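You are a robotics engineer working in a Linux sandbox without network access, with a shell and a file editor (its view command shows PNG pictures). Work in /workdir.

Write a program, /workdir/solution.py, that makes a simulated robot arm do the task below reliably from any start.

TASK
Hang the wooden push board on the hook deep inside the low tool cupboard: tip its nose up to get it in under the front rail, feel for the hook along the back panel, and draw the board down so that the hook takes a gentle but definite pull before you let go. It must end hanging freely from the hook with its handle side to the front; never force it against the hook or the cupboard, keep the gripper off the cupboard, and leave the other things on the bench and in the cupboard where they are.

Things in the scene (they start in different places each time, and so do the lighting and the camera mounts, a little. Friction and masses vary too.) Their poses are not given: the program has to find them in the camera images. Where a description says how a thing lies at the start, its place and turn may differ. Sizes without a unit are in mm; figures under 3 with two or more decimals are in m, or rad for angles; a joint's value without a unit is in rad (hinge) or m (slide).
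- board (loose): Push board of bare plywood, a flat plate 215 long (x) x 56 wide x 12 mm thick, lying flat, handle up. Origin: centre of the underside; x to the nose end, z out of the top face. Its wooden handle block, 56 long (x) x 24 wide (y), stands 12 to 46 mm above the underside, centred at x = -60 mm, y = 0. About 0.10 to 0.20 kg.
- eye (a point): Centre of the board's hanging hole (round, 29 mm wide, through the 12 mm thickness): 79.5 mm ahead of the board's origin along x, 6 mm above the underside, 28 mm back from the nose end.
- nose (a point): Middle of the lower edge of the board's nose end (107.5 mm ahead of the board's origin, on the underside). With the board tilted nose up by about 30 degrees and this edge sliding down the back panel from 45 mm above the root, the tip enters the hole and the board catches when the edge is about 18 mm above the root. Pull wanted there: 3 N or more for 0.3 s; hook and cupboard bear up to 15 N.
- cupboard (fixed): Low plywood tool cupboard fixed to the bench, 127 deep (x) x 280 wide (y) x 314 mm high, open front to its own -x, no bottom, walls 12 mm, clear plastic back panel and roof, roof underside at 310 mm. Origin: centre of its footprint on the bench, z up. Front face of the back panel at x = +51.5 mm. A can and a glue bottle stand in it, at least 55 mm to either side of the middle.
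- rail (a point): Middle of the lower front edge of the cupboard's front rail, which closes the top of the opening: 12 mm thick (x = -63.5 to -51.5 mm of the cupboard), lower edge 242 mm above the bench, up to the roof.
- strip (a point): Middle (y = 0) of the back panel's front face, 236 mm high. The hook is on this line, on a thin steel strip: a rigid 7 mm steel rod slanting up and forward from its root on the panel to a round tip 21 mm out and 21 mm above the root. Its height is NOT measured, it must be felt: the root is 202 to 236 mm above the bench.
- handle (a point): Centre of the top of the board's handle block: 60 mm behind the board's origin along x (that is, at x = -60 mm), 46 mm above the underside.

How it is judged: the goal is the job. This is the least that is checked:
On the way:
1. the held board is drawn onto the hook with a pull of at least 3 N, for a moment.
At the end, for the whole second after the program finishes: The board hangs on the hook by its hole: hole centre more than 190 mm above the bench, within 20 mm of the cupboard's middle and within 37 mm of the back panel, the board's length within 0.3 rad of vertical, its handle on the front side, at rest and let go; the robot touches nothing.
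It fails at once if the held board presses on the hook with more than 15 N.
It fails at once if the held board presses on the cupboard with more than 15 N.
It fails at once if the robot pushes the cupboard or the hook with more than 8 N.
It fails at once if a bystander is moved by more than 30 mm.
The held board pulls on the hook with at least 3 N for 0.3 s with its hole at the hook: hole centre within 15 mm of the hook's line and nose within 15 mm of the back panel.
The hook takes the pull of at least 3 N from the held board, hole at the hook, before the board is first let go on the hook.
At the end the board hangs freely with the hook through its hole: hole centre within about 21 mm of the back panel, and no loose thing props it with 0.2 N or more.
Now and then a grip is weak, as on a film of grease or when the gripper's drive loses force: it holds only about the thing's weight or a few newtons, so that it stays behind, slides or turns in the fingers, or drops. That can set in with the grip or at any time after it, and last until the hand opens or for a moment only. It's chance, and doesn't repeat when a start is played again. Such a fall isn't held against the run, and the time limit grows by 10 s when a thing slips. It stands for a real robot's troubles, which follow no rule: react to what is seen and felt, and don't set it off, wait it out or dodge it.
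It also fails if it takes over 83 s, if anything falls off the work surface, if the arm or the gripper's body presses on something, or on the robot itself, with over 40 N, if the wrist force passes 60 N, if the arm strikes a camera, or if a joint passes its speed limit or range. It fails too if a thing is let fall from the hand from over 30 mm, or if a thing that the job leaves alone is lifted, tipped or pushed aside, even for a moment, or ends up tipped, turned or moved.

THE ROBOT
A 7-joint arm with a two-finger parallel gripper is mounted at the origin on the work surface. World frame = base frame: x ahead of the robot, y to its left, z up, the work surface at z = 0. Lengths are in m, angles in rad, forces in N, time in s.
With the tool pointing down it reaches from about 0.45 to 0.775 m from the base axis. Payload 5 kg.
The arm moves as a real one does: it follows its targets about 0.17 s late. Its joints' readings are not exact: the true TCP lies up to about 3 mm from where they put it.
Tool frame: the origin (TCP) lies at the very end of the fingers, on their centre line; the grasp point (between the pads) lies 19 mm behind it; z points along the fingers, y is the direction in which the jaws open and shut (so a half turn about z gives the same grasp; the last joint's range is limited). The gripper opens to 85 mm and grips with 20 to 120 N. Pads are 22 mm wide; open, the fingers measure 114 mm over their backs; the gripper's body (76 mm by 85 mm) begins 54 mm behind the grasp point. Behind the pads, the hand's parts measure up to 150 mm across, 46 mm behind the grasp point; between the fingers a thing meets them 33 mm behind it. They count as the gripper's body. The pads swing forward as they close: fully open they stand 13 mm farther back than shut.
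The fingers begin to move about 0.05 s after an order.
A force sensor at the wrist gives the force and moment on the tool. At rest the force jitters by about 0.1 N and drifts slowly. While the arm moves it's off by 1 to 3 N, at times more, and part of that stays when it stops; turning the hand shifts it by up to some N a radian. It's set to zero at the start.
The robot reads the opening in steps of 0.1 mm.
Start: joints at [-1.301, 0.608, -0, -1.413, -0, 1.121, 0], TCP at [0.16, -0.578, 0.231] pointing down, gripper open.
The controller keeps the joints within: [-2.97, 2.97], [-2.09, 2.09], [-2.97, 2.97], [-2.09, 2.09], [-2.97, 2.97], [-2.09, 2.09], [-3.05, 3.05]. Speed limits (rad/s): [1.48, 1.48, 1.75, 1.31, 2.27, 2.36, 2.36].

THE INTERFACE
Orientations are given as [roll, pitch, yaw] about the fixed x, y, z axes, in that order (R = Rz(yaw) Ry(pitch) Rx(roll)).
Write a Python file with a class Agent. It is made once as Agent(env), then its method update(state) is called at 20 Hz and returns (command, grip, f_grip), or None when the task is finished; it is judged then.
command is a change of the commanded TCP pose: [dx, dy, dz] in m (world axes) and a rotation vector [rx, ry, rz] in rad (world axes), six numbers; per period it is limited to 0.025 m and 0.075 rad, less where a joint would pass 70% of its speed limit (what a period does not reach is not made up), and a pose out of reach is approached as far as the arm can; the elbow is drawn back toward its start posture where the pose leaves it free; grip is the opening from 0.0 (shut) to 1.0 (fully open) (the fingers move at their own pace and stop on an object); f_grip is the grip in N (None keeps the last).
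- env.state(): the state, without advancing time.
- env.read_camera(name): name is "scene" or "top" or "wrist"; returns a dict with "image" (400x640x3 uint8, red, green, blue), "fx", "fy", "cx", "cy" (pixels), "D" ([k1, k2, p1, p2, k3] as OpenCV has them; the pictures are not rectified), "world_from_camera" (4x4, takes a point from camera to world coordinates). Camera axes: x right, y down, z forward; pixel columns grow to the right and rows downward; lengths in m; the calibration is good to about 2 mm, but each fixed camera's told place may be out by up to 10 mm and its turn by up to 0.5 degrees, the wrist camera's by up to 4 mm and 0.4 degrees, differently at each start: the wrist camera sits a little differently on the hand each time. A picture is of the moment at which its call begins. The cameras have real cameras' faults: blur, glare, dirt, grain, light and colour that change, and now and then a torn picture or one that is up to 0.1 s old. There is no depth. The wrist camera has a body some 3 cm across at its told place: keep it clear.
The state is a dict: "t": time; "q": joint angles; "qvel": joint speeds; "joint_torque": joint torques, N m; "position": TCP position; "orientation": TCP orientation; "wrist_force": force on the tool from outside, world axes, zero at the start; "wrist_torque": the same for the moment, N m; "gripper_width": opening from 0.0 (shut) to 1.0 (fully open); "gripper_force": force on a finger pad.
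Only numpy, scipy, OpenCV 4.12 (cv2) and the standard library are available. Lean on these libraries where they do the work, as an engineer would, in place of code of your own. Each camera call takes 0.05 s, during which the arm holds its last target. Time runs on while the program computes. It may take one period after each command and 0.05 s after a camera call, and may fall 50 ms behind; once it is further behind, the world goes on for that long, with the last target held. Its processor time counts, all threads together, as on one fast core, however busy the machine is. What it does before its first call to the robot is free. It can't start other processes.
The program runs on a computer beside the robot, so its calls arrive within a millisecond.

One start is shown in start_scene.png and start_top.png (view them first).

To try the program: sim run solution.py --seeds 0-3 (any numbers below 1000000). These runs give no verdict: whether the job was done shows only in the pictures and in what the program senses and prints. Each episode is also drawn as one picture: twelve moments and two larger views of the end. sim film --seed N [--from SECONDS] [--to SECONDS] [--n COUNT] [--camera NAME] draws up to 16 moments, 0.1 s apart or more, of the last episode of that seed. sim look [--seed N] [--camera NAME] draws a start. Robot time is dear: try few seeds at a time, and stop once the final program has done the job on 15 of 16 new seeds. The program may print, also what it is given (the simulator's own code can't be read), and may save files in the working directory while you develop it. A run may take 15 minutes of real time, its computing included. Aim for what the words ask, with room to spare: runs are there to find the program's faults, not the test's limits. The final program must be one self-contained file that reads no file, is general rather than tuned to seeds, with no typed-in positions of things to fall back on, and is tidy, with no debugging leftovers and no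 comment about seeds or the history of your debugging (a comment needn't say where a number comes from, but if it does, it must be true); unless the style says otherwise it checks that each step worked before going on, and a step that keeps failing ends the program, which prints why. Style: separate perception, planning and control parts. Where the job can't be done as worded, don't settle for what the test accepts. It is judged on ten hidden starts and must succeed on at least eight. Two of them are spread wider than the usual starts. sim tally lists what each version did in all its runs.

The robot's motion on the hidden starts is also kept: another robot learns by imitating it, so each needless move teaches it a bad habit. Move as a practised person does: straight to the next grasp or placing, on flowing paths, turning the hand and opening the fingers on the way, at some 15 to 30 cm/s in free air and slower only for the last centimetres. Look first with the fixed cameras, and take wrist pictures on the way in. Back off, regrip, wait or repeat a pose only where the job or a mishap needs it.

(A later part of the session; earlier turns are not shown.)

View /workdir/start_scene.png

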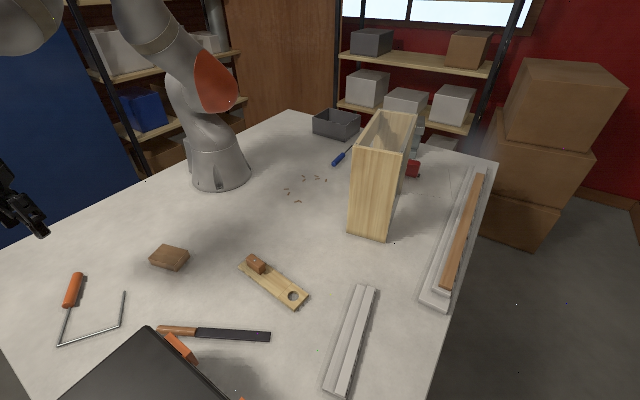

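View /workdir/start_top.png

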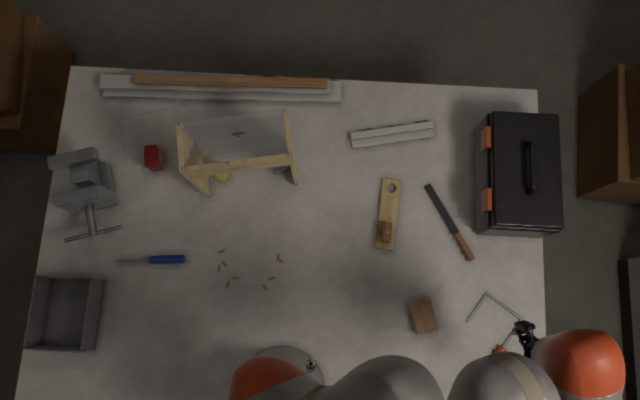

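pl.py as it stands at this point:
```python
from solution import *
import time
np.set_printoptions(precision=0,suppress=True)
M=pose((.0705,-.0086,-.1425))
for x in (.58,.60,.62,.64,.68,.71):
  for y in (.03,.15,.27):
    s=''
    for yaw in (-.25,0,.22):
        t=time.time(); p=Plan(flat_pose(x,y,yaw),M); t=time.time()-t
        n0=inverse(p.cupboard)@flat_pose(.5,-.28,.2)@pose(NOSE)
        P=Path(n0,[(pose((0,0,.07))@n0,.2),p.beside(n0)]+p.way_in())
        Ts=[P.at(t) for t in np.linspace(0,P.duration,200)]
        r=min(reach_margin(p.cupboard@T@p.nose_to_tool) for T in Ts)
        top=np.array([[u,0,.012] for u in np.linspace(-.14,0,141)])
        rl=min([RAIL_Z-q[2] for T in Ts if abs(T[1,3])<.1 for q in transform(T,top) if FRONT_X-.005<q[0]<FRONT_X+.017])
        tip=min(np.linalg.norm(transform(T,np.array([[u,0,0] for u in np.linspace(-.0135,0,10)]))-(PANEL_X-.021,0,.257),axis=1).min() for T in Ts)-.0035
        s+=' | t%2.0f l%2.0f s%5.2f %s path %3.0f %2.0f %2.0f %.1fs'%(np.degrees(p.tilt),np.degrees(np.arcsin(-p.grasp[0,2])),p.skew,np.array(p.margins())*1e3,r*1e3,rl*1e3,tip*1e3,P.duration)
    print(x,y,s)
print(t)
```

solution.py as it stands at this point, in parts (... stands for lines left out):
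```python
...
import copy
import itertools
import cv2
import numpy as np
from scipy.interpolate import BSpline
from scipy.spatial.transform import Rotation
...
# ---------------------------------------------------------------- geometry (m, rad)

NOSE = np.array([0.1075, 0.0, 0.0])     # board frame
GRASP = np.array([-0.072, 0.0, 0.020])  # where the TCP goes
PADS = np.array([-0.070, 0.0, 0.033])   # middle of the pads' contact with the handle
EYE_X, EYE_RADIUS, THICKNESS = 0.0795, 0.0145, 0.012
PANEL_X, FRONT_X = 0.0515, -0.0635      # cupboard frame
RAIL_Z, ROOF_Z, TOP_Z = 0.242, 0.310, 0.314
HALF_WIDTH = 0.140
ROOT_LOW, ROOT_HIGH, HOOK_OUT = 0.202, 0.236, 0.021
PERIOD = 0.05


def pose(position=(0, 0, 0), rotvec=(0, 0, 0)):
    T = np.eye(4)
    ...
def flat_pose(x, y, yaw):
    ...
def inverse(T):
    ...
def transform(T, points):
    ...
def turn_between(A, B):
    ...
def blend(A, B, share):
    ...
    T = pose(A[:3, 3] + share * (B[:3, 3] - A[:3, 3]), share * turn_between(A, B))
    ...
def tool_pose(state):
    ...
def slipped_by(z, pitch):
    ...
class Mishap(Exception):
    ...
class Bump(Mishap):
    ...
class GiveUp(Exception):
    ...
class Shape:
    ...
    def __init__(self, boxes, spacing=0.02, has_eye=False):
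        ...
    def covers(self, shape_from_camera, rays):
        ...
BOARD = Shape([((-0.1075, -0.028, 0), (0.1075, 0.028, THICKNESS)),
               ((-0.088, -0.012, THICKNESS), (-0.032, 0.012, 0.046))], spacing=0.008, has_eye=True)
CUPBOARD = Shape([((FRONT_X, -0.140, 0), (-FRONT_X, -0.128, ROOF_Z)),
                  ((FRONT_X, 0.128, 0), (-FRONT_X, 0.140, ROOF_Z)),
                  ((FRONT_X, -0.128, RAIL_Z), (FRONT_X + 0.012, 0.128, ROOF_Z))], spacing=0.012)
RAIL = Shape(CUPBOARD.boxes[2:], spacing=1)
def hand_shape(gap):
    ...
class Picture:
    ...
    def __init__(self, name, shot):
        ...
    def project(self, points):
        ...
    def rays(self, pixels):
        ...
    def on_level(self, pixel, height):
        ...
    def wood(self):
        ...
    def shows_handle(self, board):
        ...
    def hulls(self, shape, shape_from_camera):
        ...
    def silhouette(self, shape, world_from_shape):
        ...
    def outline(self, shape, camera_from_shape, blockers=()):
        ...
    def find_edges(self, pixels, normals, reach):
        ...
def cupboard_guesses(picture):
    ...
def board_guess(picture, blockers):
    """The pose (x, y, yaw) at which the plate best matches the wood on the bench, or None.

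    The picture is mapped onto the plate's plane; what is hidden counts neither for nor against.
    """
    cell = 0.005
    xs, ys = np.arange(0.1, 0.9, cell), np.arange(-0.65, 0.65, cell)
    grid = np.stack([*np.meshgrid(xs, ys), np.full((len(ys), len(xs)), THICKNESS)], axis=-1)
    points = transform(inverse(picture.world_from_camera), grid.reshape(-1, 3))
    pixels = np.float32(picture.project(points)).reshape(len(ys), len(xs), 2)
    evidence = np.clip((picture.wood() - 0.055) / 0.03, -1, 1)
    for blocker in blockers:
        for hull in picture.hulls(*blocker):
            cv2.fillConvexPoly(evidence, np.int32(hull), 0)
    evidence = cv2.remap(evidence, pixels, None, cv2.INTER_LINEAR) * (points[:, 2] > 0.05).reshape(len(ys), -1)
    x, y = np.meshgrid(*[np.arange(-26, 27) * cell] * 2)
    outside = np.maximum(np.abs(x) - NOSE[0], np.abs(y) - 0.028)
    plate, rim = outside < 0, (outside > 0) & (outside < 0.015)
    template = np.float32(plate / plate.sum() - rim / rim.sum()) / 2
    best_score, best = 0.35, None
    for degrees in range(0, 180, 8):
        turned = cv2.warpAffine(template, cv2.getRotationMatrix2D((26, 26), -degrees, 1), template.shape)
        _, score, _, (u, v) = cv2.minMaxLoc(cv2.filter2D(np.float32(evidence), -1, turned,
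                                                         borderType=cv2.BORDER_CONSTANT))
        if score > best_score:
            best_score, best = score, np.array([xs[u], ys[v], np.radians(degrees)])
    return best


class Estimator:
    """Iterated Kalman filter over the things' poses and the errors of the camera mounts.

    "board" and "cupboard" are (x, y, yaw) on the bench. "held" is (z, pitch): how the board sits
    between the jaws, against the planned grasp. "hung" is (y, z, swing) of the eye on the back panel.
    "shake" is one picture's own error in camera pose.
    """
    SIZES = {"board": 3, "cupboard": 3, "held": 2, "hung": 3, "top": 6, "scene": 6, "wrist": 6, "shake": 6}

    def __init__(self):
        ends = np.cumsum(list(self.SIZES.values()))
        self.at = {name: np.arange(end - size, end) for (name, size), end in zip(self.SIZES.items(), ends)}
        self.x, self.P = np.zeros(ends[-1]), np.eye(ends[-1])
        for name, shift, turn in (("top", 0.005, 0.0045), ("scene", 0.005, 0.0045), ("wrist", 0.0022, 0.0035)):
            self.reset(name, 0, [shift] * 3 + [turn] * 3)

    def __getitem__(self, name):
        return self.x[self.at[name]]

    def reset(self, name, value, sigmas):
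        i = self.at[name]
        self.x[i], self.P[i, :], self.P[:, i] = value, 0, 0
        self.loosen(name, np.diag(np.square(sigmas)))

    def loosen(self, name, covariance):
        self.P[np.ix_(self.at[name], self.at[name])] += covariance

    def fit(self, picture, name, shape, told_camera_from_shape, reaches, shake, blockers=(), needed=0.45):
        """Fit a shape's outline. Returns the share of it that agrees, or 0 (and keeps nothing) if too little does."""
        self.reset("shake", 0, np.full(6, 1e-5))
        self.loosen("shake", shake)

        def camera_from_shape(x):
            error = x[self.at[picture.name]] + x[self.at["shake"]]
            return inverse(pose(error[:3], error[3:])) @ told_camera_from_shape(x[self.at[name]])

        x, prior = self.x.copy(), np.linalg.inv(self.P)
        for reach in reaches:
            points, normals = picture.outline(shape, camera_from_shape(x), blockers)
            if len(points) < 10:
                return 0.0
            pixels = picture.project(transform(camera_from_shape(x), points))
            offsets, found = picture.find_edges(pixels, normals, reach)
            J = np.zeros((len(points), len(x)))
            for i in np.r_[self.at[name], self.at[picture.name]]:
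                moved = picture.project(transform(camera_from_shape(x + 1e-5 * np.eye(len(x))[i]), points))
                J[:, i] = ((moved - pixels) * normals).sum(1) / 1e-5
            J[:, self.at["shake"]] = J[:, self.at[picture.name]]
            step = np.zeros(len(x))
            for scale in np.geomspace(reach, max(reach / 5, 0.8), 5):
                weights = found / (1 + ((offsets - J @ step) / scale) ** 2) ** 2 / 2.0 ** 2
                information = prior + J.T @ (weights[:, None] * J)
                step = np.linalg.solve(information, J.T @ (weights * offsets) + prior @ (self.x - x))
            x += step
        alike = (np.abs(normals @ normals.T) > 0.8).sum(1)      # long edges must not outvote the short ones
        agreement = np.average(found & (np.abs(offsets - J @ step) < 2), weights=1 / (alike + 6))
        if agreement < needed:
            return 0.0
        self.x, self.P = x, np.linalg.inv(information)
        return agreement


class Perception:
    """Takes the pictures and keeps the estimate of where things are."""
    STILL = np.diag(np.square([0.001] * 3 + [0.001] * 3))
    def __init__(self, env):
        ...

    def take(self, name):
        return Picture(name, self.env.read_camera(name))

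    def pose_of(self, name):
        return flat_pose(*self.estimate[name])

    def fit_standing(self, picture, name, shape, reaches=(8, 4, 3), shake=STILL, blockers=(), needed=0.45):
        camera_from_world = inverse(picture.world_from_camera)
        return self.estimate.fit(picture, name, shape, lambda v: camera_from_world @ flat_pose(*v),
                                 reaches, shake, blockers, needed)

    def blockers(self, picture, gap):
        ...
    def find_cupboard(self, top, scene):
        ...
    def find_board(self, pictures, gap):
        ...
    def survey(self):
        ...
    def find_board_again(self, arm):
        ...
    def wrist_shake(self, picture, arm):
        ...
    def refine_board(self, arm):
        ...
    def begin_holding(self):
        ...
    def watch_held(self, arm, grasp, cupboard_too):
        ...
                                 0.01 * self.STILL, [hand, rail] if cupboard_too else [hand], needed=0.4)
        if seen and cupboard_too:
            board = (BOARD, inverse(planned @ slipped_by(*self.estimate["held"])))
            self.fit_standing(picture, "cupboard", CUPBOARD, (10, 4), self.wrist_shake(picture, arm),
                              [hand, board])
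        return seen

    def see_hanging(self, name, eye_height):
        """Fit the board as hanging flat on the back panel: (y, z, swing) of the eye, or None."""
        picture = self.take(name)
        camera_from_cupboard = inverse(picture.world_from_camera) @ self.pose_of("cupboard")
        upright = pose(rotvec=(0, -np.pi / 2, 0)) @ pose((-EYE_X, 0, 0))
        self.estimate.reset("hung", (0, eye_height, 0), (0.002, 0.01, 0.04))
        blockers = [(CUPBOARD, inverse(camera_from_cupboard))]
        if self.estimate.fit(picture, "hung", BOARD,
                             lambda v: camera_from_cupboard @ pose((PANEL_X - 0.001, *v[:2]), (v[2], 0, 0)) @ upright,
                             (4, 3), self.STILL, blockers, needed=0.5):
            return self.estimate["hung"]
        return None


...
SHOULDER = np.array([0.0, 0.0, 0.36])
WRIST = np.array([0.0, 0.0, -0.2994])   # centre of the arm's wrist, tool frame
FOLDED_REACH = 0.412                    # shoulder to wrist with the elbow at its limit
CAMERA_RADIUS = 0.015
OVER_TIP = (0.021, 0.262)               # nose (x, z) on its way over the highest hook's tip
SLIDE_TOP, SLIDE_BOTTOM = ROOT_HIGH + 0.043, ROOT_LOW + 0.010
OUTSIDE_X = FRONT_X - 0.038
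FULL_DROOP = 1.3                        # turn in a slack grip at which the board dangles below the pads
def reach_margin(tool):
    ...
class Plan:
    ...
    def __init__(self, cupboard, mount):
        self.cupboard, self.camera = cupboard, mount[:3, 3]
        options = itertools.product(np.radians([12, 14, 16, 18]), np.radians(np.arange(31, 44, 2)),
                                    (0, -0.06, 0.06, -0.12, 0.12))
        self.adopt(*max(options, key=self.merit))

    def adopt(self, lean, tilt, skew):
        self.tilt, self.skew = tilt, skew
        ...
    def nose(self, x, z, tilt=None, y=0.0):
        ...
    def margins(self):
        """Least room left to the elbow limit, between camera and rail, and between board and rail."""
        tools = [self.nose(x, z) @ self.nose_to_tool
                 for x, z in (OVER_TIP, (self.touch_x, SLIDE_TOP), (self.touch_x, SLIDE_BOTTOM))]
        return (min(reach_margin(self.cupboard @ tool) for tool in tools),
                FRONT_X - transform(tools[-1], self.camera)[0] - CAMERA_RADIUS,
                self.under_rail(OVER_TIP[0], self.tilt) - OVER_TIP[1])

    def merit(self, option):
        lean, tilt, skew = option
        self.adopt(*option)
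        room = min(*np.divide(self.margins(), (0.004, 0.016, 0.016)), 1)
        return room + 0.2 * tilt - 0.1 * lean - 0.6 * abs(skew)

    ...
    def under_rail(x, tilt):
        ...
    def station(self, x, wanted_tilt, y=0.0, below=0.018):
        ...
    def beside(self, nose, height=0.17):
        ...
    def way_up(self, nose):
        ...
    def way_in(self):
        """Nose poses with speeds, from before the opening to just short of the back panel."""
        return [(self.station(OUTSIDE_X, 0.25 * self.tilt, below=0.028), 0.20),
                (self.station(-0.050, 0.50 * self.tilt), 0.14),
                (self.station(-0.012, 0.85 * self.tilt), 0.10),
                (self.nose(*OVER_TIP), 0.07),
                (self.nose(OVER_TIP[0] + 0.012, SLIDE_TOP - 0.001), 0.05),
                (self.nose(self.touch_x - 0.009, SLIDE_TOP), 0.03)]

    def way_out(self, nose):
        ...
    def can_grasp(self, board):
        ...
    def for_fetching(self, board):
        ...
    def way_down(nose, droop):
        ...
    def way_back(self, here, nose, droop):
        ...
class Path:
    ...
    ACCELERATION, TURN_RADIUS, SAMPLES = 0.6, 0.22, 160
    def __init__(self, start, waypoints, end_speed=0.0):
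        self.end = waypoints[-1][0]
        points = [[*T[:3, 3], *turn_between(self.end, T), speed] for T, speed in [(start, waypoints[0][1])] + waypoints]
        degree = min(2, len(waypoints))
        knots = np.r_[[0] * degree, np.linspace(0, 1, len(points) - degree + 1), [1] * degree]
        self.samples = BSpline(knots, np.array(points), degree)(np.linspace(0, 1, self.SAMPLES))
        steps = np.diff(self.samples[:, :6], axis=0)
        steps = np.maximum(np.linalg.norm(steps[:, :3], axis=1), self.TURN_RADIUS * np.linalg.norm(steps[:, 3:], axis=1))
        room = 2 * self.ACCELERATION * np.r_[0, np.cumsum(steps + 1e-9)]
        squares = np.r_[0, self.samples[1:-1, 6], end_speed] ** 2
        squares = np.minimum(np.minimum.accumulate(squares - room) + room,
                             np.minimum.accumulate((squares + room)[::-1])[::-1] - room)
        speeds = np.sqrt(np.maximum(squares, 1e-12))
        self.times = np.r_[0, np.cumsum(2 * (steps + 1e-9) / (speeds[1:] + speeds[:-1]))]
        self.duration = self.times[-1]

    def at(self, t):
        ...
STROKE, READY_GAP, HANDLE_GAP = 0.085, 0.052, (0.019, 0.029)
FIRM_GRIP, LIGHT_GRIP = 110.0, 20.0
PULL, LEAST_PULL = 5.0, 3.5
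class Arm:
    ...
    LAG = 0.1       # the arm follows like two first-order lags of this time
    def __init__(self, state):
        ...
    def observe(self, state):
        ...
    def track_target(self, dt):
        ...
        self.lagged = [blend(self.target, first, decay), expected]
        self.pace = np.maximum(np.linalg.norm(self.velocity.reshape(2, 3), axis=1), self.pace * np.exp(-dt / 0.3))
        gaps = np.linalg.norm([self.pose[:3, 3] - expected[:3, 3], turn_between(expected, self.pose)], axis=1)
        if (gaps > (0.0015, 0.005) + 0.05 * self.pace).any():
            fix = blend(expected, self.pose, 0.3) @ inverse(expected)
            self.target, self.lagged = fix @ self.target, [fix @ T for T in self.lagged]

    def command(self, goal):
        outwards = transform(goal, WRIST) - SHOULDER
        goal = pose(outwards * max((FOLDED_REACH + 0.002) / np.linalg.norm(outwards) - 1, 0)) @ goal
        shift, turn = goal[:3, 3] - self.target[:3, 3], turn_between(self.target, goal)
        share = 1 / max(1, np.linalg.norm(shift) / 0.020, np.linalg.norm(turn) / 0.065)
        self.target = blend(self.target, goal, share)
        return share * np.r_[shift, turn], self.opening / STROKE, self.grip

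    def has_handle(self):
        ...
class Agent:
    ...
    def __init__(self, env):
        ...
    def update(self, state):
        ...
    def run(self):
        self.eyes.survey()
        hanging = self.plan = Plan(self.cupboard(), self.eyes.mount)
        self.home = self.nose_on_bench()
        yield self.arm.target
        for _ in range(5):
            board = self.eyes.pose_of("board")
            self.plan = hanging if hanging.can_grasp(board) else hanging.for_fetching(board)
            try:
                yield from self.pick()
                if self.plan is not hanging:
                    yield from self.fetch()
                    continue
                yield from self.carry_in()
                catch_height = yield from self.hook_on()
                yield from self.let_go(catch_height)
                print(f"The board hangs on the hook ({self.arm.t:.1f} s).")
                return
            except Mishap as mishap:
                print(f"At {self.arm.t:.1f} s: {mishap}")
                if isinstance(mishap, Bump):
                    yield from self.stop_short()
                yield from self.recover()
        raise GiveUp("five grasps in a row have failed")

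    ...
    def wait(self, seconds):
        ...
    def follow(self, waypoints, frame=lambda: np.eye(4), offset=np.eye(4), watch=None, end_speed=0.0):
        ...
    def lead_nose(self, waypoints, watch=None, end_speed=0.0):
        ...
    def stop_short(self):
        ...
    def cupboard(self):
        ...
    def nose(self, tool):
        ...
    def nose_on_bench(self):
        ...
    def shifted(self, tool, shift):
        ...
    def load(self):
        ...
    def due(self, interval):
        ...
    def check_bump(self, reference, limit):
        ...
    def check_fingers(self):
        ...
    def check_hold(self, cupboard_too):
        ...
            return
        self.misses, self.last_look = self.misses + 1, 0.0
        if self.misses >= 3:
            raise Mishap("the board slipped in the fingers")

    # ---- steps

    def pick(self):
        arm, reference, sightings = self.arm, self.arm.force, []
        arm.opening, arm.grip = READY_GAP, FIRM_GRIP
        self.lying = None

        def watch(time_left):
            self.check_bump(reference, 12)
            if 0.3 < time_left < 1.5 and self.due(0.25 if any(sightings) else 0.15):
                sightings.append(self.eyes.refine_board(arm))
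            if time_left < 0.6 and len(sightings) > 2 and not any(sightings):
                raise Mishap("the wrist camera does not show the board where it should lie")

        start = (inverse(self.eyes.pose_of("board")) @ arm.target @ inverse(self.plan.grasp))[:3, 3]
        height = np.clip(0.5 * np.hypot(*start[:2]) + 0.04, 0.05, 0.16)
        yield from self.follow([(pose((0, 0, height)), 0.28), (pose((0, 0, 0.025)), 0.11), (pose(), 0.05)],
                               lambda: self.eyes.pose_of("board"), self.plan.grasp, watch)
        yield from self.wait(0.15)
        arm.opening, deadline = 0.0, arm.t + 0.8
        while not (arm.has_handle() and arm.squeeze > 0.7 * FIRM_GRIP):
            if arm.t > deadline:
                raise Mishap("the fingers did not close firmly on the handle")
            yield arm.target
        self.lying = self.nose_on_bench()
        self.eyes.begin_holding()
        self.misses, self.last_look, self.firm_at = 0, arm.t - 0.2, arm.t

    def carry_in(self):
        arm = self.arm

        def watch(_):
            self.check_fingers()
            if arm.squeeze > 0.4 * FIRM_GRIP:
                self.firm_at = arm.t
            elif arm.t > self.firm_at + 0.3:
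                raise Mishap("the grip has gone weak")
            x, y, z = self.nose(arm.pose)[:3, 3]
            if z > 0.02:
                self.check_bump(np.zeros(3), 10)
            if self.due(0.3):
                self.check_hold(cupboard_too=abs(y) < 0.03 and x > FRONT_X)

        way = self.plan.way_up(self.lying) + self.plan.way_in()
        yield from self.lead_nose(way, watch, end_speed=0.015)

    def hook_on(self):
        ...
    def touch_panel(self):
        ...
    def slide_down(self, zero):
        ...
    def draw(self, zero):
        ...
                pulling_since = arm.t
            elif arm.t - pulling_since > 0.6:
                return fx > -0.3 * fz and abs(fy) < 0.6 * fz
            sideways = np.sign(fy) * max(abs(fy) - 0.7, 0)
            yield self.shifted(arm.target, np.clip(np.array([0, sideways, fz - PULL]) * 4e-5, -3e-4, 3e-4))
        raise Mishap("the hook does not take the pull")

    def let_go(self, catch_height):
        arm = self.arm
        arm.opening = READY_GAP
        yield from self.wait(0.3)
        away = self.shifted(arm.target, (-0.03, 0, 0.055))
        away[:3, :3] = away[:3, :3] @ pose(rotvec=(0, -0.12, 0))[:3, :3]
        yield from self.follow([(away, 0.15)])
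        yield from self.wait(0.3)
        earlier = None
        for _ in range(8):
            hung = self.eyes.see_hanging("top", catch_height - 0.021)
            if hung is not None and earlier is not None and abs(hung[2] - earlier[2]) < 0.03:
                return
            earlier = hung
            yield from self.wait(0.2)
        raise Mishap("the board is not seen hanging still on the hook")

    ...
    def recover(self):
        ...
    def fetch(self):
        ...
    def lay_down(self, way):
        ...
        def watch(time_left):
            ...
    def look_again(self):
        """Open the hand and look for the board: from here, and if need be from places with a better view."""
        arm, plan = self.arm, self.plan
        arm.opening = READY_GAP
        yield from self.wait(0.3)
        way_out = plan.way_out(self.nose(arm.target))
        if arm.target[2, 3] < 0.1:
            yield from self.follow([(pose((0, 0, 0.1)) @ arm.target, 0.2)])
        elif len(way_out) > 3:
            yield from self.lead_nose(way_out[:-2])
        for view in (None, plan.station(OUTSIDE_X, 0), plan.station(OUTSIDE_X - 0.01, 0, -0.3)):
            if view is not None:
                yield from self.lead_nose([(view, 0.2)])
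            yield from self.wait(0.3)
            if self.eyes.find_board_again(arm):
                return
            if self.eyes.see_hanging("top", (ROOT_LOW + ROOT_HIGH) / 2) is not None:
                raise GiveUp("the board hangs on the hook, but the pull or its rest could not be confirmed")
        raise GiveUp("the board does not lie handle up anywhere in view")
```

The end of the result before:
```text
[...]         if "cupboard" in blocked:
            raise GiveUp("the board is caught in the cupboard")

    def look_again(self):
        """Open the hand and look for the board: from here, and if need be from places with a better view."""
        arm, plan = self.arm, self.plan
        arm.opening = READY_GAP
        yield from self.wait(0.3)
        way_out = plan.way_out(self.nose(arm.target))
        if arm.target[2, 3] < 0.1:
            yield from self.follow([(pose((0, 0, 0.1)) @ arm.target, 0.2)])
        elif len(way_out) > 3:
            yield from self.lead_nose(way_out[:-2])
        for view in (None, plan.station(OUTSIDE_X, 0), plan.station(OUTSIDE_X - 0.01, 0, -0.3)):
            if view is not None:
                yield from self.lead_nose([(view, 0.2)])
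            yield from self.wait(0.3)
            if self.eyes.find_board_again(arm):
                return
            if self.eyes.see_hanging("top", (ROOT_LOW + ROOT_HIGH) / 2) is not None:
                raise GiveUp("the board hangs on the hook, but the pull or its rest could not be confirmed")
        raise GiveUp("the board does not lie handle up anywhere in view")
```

```bash
cd /workdir; python3 - <<'E'
s=open('solution.py').read()
def rep(a,b):
    global s
    assert s.count(a)==1,(s.count(a),a)
    s=s.replace(a,b)
rep("RAIL_Z, ROOF_Z, TOP_Z = 0.242, 0.310, 0.314\nHALF_WIDTH = 0.140","RAIL_Z, ROOF_Z, HALF_WIDTH = 0.242, 0.310, 0.140")
rep("def see_hanging(self, name, eye_height):","def see_hanging(self, eye_height):")
rep('''        picture = self.take(name)
        camera_from_cupboard''','''        picture = self.take("top")
        camera_from_cupboard''')
s=s.replace('see_hanging("top", ','see_hanging(')
rep("shape, reaches=(8, 4, 3), shake","shape, reaches, shake")
rep('''        self.adopt(*max(options, key=self.merit))
''','''        self.adopt(*max(options, key=self.merit))
        if min(np.add(self.margins(), (0.015, -0.003, 0))) < 0:
            raise GiveUp("the cupboard stands too close for the elbow and the wrist camera")
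''')
rep('''        room = min(*np.divide(self.margins(), (0.004, 0.016, 0.016)), 1)
''','''        elbow, camera, rail = self.margins()
        room = min((elbow + 0.010) / 0.014, camera / 0.016, rail / 0.016, 1)
''')
rep('''        steps = np.diff(self.samples[:, :6], axis=0)
        steps = np.maximum(np.linalg.norm(steps[:, :3], axis=1), self.TURN_RADIUS * np.linalg.norm(steps[:, 3:], axis=1))
''','''        shifts_and_turns = np.diff(self.samples[:, :6], axis=0).reshape(-1, 2, 3)
        steps = (np.linalg.norm(shifts_and_turns, axis=2) * (1, self.TURN_RADIUS)).max(1)
''')
rep('''    def command(self, goal):
''','''    def command(self, goal):
        """One period's step towards a pose, kept clear of the elbow's limit."""
''')
rep('''    def pick(self):
''','''    def pick(self):
        """Go to the handle, correcting by wrist pictures on the way, and close on it."""
''')
rep('''    def carry_in(self):
''','''    def carry_in(self):
        """Lift the board and tip it up under the rail in one move, watching the grip and the cupboard."""
''')
rep('''    def let_go(self, catch_height):
''','''    def let_go(self, catch_height):
        """Open, draw the hand back, and see that the board has come to rest on the hook."""
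''')
rep("five grasps in a row have failed","five grasps have not been enough")
rep("np.diag(np.square([0.001] * 3 + [0.001] * 3))","np.eye(6) * 0.001 ** 2")
open('solution.py','w').write(s)
E
awk 'length>120' solution.py; sed -i 's/^        t=time.time(); p=Plan(flat_pose(x,y,yaw),M); t=time.time()-t/        try: p=Plan(flat_pose(x,y,yaw),M); t=0\n        except GiveUp: s+=" | giveup"; continue/' pl.py; python3 pl.py | head -12; sim run solution.py --seeds 100-107
```

```text
0.58 0.03  | t31 l16 s-0.12 [-3.  4. 10.] path  -1 -0  7 4.0s | giveup | giveup
0.58 0.15  | t37 l14 s-0.06 [ 7. 17. 20.] path  -6 11  8 4.4s | t31 l14 s-0.12 [-1. 10. 10.] path  -2 -0  7 4.2s | giveup
0.58 0.27  | t43 l12 s 0.00 [50. 28. 31.] path   6 13  8 4.9s | t43 l16 s 0.00 [11. 17. 31.] path   3 13  8 4.6s | t41 l16 s-0.12 [ 4. 16. 27.] path   5 14  8 4.5s
0.6 0.03  | t33 l14 s-0.12 [-1. 12. 13.] path  -4  3  7 3.9s | giveup | t31 l16 s 0.12 [ 0.  6. 10.] path   3 -0  7 3.7s
0.6 0.15  | t39 l14 s 0.00 [ 5. 18. 23.] path  -1 14  8 4.3s | t33 l14 s-0.12 [ 8. 12. 13.] path  -4  4  7 4.1s | t33 l16 s-0.12 [-3.  7. 13.] path   1  4  7 4.0s
0.6 0.27  | t43 l12 s 0.00 [64. 28. 31.] path   3 13  8 4.8s | t43 l12 s 0.00 [11. 28. 31.] path   4 13  8 4.6s | t39 l14 s 0.00 [ 4. 18. 23.] path   5 14  8 4.5s
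0.62 0.03  | t37 l14 s-0.12 [ 3. 17. 20.] path  -3 11  8 3.9s | t31 l14 s-0.12 [-0. 10. 10.] path   2 -0  7 3.7s | t33 l14 s 0.12 [ 1. 15. 13.] path   4  4  7 3.6s
0.62 0.15  | t43 l12 s 0.00 [ 4. 28. 31.] path   0 13  8 4.3s | t41 l16 s-0.12 [ 5. 16. 27.] path   2 14  8 4.1s | t33 l14 s 0.06 [ 2. 13. 13.] path   4  4  7 4.0s
0.62 0.27  | t43 l12 s 0.00 [78. 28. 31.] path   5 13  8 4.8s | t43 l12 s 0.00 [27. 28. 31.] path   7 13  8 4.6s | t43 l14 s 0.00 [ 7. 22. 31.] path   7 13  8 4.5s
0.64 0.03  | t37 l14 s 0.00 [ 4. 16. 20.] path  -1 12  8 3.9s | t33 l14 s 0.06 [ 4. 13. 13.] path   6  4  7 3.7s | t35 l14 s 0.06 [ 6. 16. 16.] path   7  7  7 3.6s
0.64 0.15  | t43 l12 s 0.00 [21. 28. 31.] path   7 13  8 4.3s | t39 l14 s 0.00 [ 6. 18. 23.] path   7 14  8 4.1s | t37 l14 s-0.06 [ 4. 17. 20.] path   6 11  8 4.0s
0.64 0.27  | t43 l12 s 0.00 [93. 28. 31.] path   6 13  8 4.8s | t43 l12 s 0.00 [42. 28. 31.] path  20 13  8 4.6s | t43 l12 s 0.00 [15. 28. 31.] path  12 13  8 4.5s
seed 100: ran (16.02 s, 0.28 s of it while the program computed)
  peaks (forces smoothed over 0.04 s; joint_speed as a share of its limit): {'wrist_N': 15.89, 'joint_speed': 0.4}
  printed:
    The board hangs on the hook (14.7 s).
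seed 101: ran (15.77 s, 0.28 s of it while the program computed)
  peaks (forces smoothed over 0.04 s; joint_speed as a share of its limit): {'wrist_N': 12.35, 'joint_speed': 0.33}
  printed:
    The board hangs on the hook (14.4 s).
seed 102: ran (21.24 s, 0.64 s of it while the program computed)
  peaks (forces smoothed over 0.04 s; joint_speed as a share of its limit): {'wrist_N': 14.79, 'joint_speed': 0.37}
  printed:
    At 5.0 s: the board slipped in the fingers
    The board hangs on the hook (19.9 s).
seed 103: ran (17.07 s, 0.47 s of it while the program computed)
  peaks (forces smoothed over 0.04 s; joint_speed as a share of its limit): {'wrist_N': 13.27, 'joint_speed': 0.31}
  printed:
    The board hangs on the hook (15.7 s).
seed 104: ran (16.62 s, 0.72 s of it while the program computed)
  peaks (forces smoothed over 0.04 s; joint_speed as a share of its limit): {'wrist_N': 16.07, 'joint_speed': 0.35}
  printed:
    The board hangs on the hook (15.3 s).
seed 105: ran (15.52 s, 0.38 s of it while the program computed)
  peaks (forces smoothed over 0.04 s; joint_speed as a share of its limit): {'wrist_N': 12.75, 'joint_speed': 0.35}
  printed:
    The board hangs on the hook (14.2 s).
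seed 106: ran (16.28 s, 0.18 s of it while the program computed)
  peaks (forces smoothed over 0.04 s; joint_speed as a share of its limit): {'wrist_N': 14.02, 'joint_speed': 0.33}
  printed:
    The board hangs on the hook (14.9 s).
seed 107: ran (16.8 s, 0.35 s of it while the program computed)
  peaks (forces smoothed over 0.04 s; joint_speed as a share of its limit): {'wrist_N': 16.52, 'joint_speed': 0.31}
  printed:
    The board hangs on the hook (15.4 s).
seed 100 drawn, picture: /workdir/pics/film_66_100.png
seed 101 drawn, picture: /workdir/pics/film_66_101.png
seed 102 drawn, picture: /workdir/pics/film_66_102.png
seed 103 drawn, picture: /workdir/pics/film_66_103.png
seed 104 drawn, picture: /workdir/pics/film_66_104.png
seed 105 drawn, picture: /workdir/pics/film_66_105.png
seed 106 drawn, picture: /workdir/pics/film_66_106.png
seed 107 drawn, picture: /workdir/pics/film_66_107.png
8 run
```

View /workdir/pics/film_66_102.png

```bash
cd /workdir; python3 - <<'E'
s=open('solution.py').read()
def rep(a,b):
    global s
    assert s.count(a)==1,(s.count(a),a)
    s=s.replace(a,b)
rep('''        if min(np.add(self.margins(), (0.015, -0.003, 0))) < 0:''','''        if self.room() < 0:''')
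rep('''    def merit(self, option):''','''    def room(self):
        """The tightest margin, from 0 (just bearable) to 1 (ample). Lacking reach only moves the way in forward."""
        bearable, ample = np.array([-0.015, 0.003, 0.0]), np.array([0.004, 0.016, 0.016])
        return min(*(self.margins() - bearable) / (ample - bearable), 1)

    def merit(self, option):''')
rep('''        elbow, camera, rail = self.margins()
        room = min((elbow + 0.010) / 0.014, camera / 0.016, rail / 0.016, 1)
        return room + 0.2''','''        return self.room() + 0.2''')
rep("self.nose(OVER_TIP[0] + 0.012, SLIDE_TOP - 0.001)","self.nose(OVER_TIP[0] + 0.015, SLIDE_TOP - 0.003)")
open('solution.py','w').write(s)
E
awk 'length>120' solution.py; python3 pl.py | head -13
```

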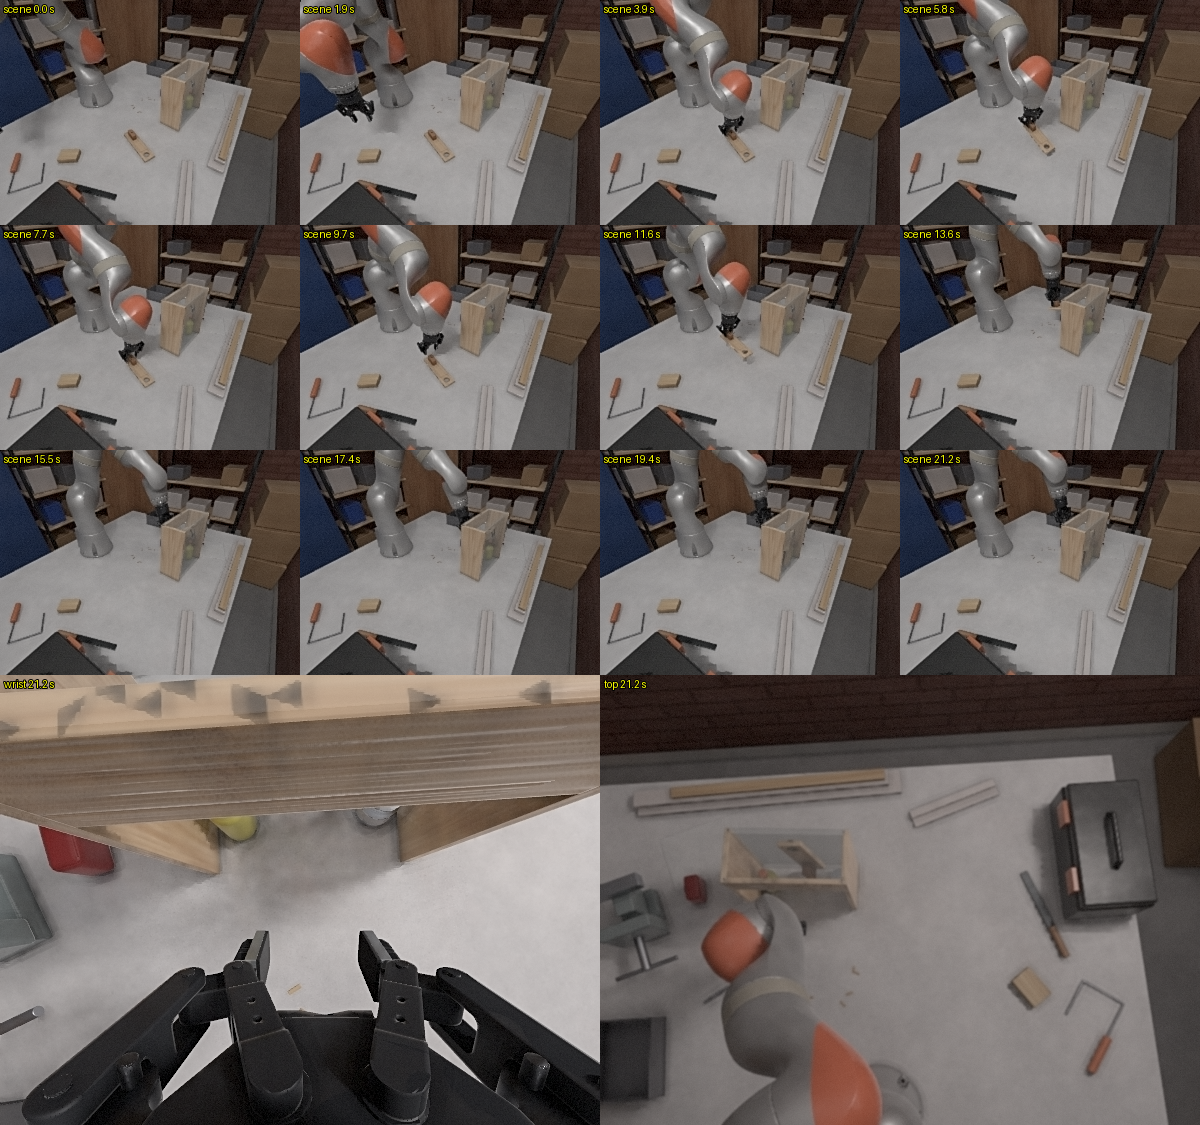

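```text
0.58 0.03  | t33 l16 s-0.12 [-11.   7.  13.] path  -7  5  6 4.0s | giveup | giveup
0.58 0.15  | t37 l14 s-0.06 [ 7. 17. 20.] path  -6 14  7 4.3s | t31 l14 s-0.12 [-1. 10. 10.] path  -2  1  6 4.2s | t31 l16 s-0.12 [-12.   4.  10.] path  -7  1  6 4.0s
0.58 0.27  | t43 l12 s 0.00 [50. 28. 31.] path   6 13  6 4.8s | t43 l16 s 0.00 [11. 17. 31.] path   3 13  6 4.6s | t41 l16 s-0.12 [ 4. 16. 27.] path   5 14  7 4.4s
0.6 0.03  | t33 l14 s-0.12 [-1. 12. 13.] path  -4  5  7 3.9s | t31 l16 s-0.06 [-12.   4.  10.] path  -8  2  6 3.8s | t33 l16 s 0.12 [-8.  9. 13.] path  -4  5  7 3.6s
0.6 0.15  | t39 l14 s 0.00 [ 5. 18. 23.] path  -1 14  7 4.3s | t35 l14 s-0.12 [ 0. 15. 16.] path  -2  9  7 4.1s | t31 l14 s-0.12 [-4. 10. 10.] path  -0  1  7 4.0s
0.6 0.27  | t43 l12 s 0.00 [64. 28. 31.] path   3 13  6 4.8s | t43 l12 s 0.00 [11. 28. 31.] path   4 13  6 4.6s | t39 l14 s 0.00 [ 4. 18. 23.] path   5 14  7 4.5s
0.62 0.03  | t37 l14 s-0.12 [ 3. 17. 20.] path  -3 13  7 3.8s | t31 l14 s 0.12 [-5. 12. 10.] path  -1  1  6 3.7s | t33 l14 s 0.12 [ 1. 15. 13.] path   4  5  7 3.6s
0.62 0.15  | t43 l12 s 0.00 [ 4. 28. 31.] path   0 13  6 4.3s | t41 l16 s-0.12 [ 5. 16. 27.] path   2 14  7 4.1s | t33 l14 s 0.06 [ 2. 13. 13.] path   5  6  7 4.0s
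0.62 0.27  | t43 l12 s 0.00 [78. 28. 31.] path   5 13  6 4.8s | t43 l12 s 0.00 [27. 28. 31.] path   7 13  6 4.6s | t43 l14 s 0.00 [ 7. 22. 31.] path   7 13  6 4.5s
0.64 0.03  | t37 l14 s 0.00 [ 4. 16. 20.] path  -1 13  7 3.9s | t35 l14 s-0.12 [ 1. 15. 16.] path   4  9  7 3.7s | t35 l14 s 0.06 [ 6. 16. 16.] path   7 10  7 3.6s
0.64 0.15  | t43 l12 s 0.00 [21. 28. 31.] path   7 13  6 4.3s | t39 l14 s 0.00 [ 6. 18. 23.] path   7 14  7 4.1s | t37 l14 s-0.06 [ 4. 17. 20.] path   6 14  7 4.0s
0.64 0.27  | t43 l12 s 0.00 [93. 28. 31.] path   6 13  6 4.8s | t43 l12 s 0.00 [42. 28. 31.] path  20 13  6 4.6s | t43 l12 s 0.00 [15. 28. 31.] path  12 13  6 4.5s
0.68 0.03  | t43 l12 s 0.00 [13. 28. 31.] path  10 13  6 3.8s | t43 l16 s 0.00 [14. 17. 31.] path  11 13  6 3.7s | t43 l14 s 0.00 [10. 22. 31.] path  10 13  6 3.6s
```

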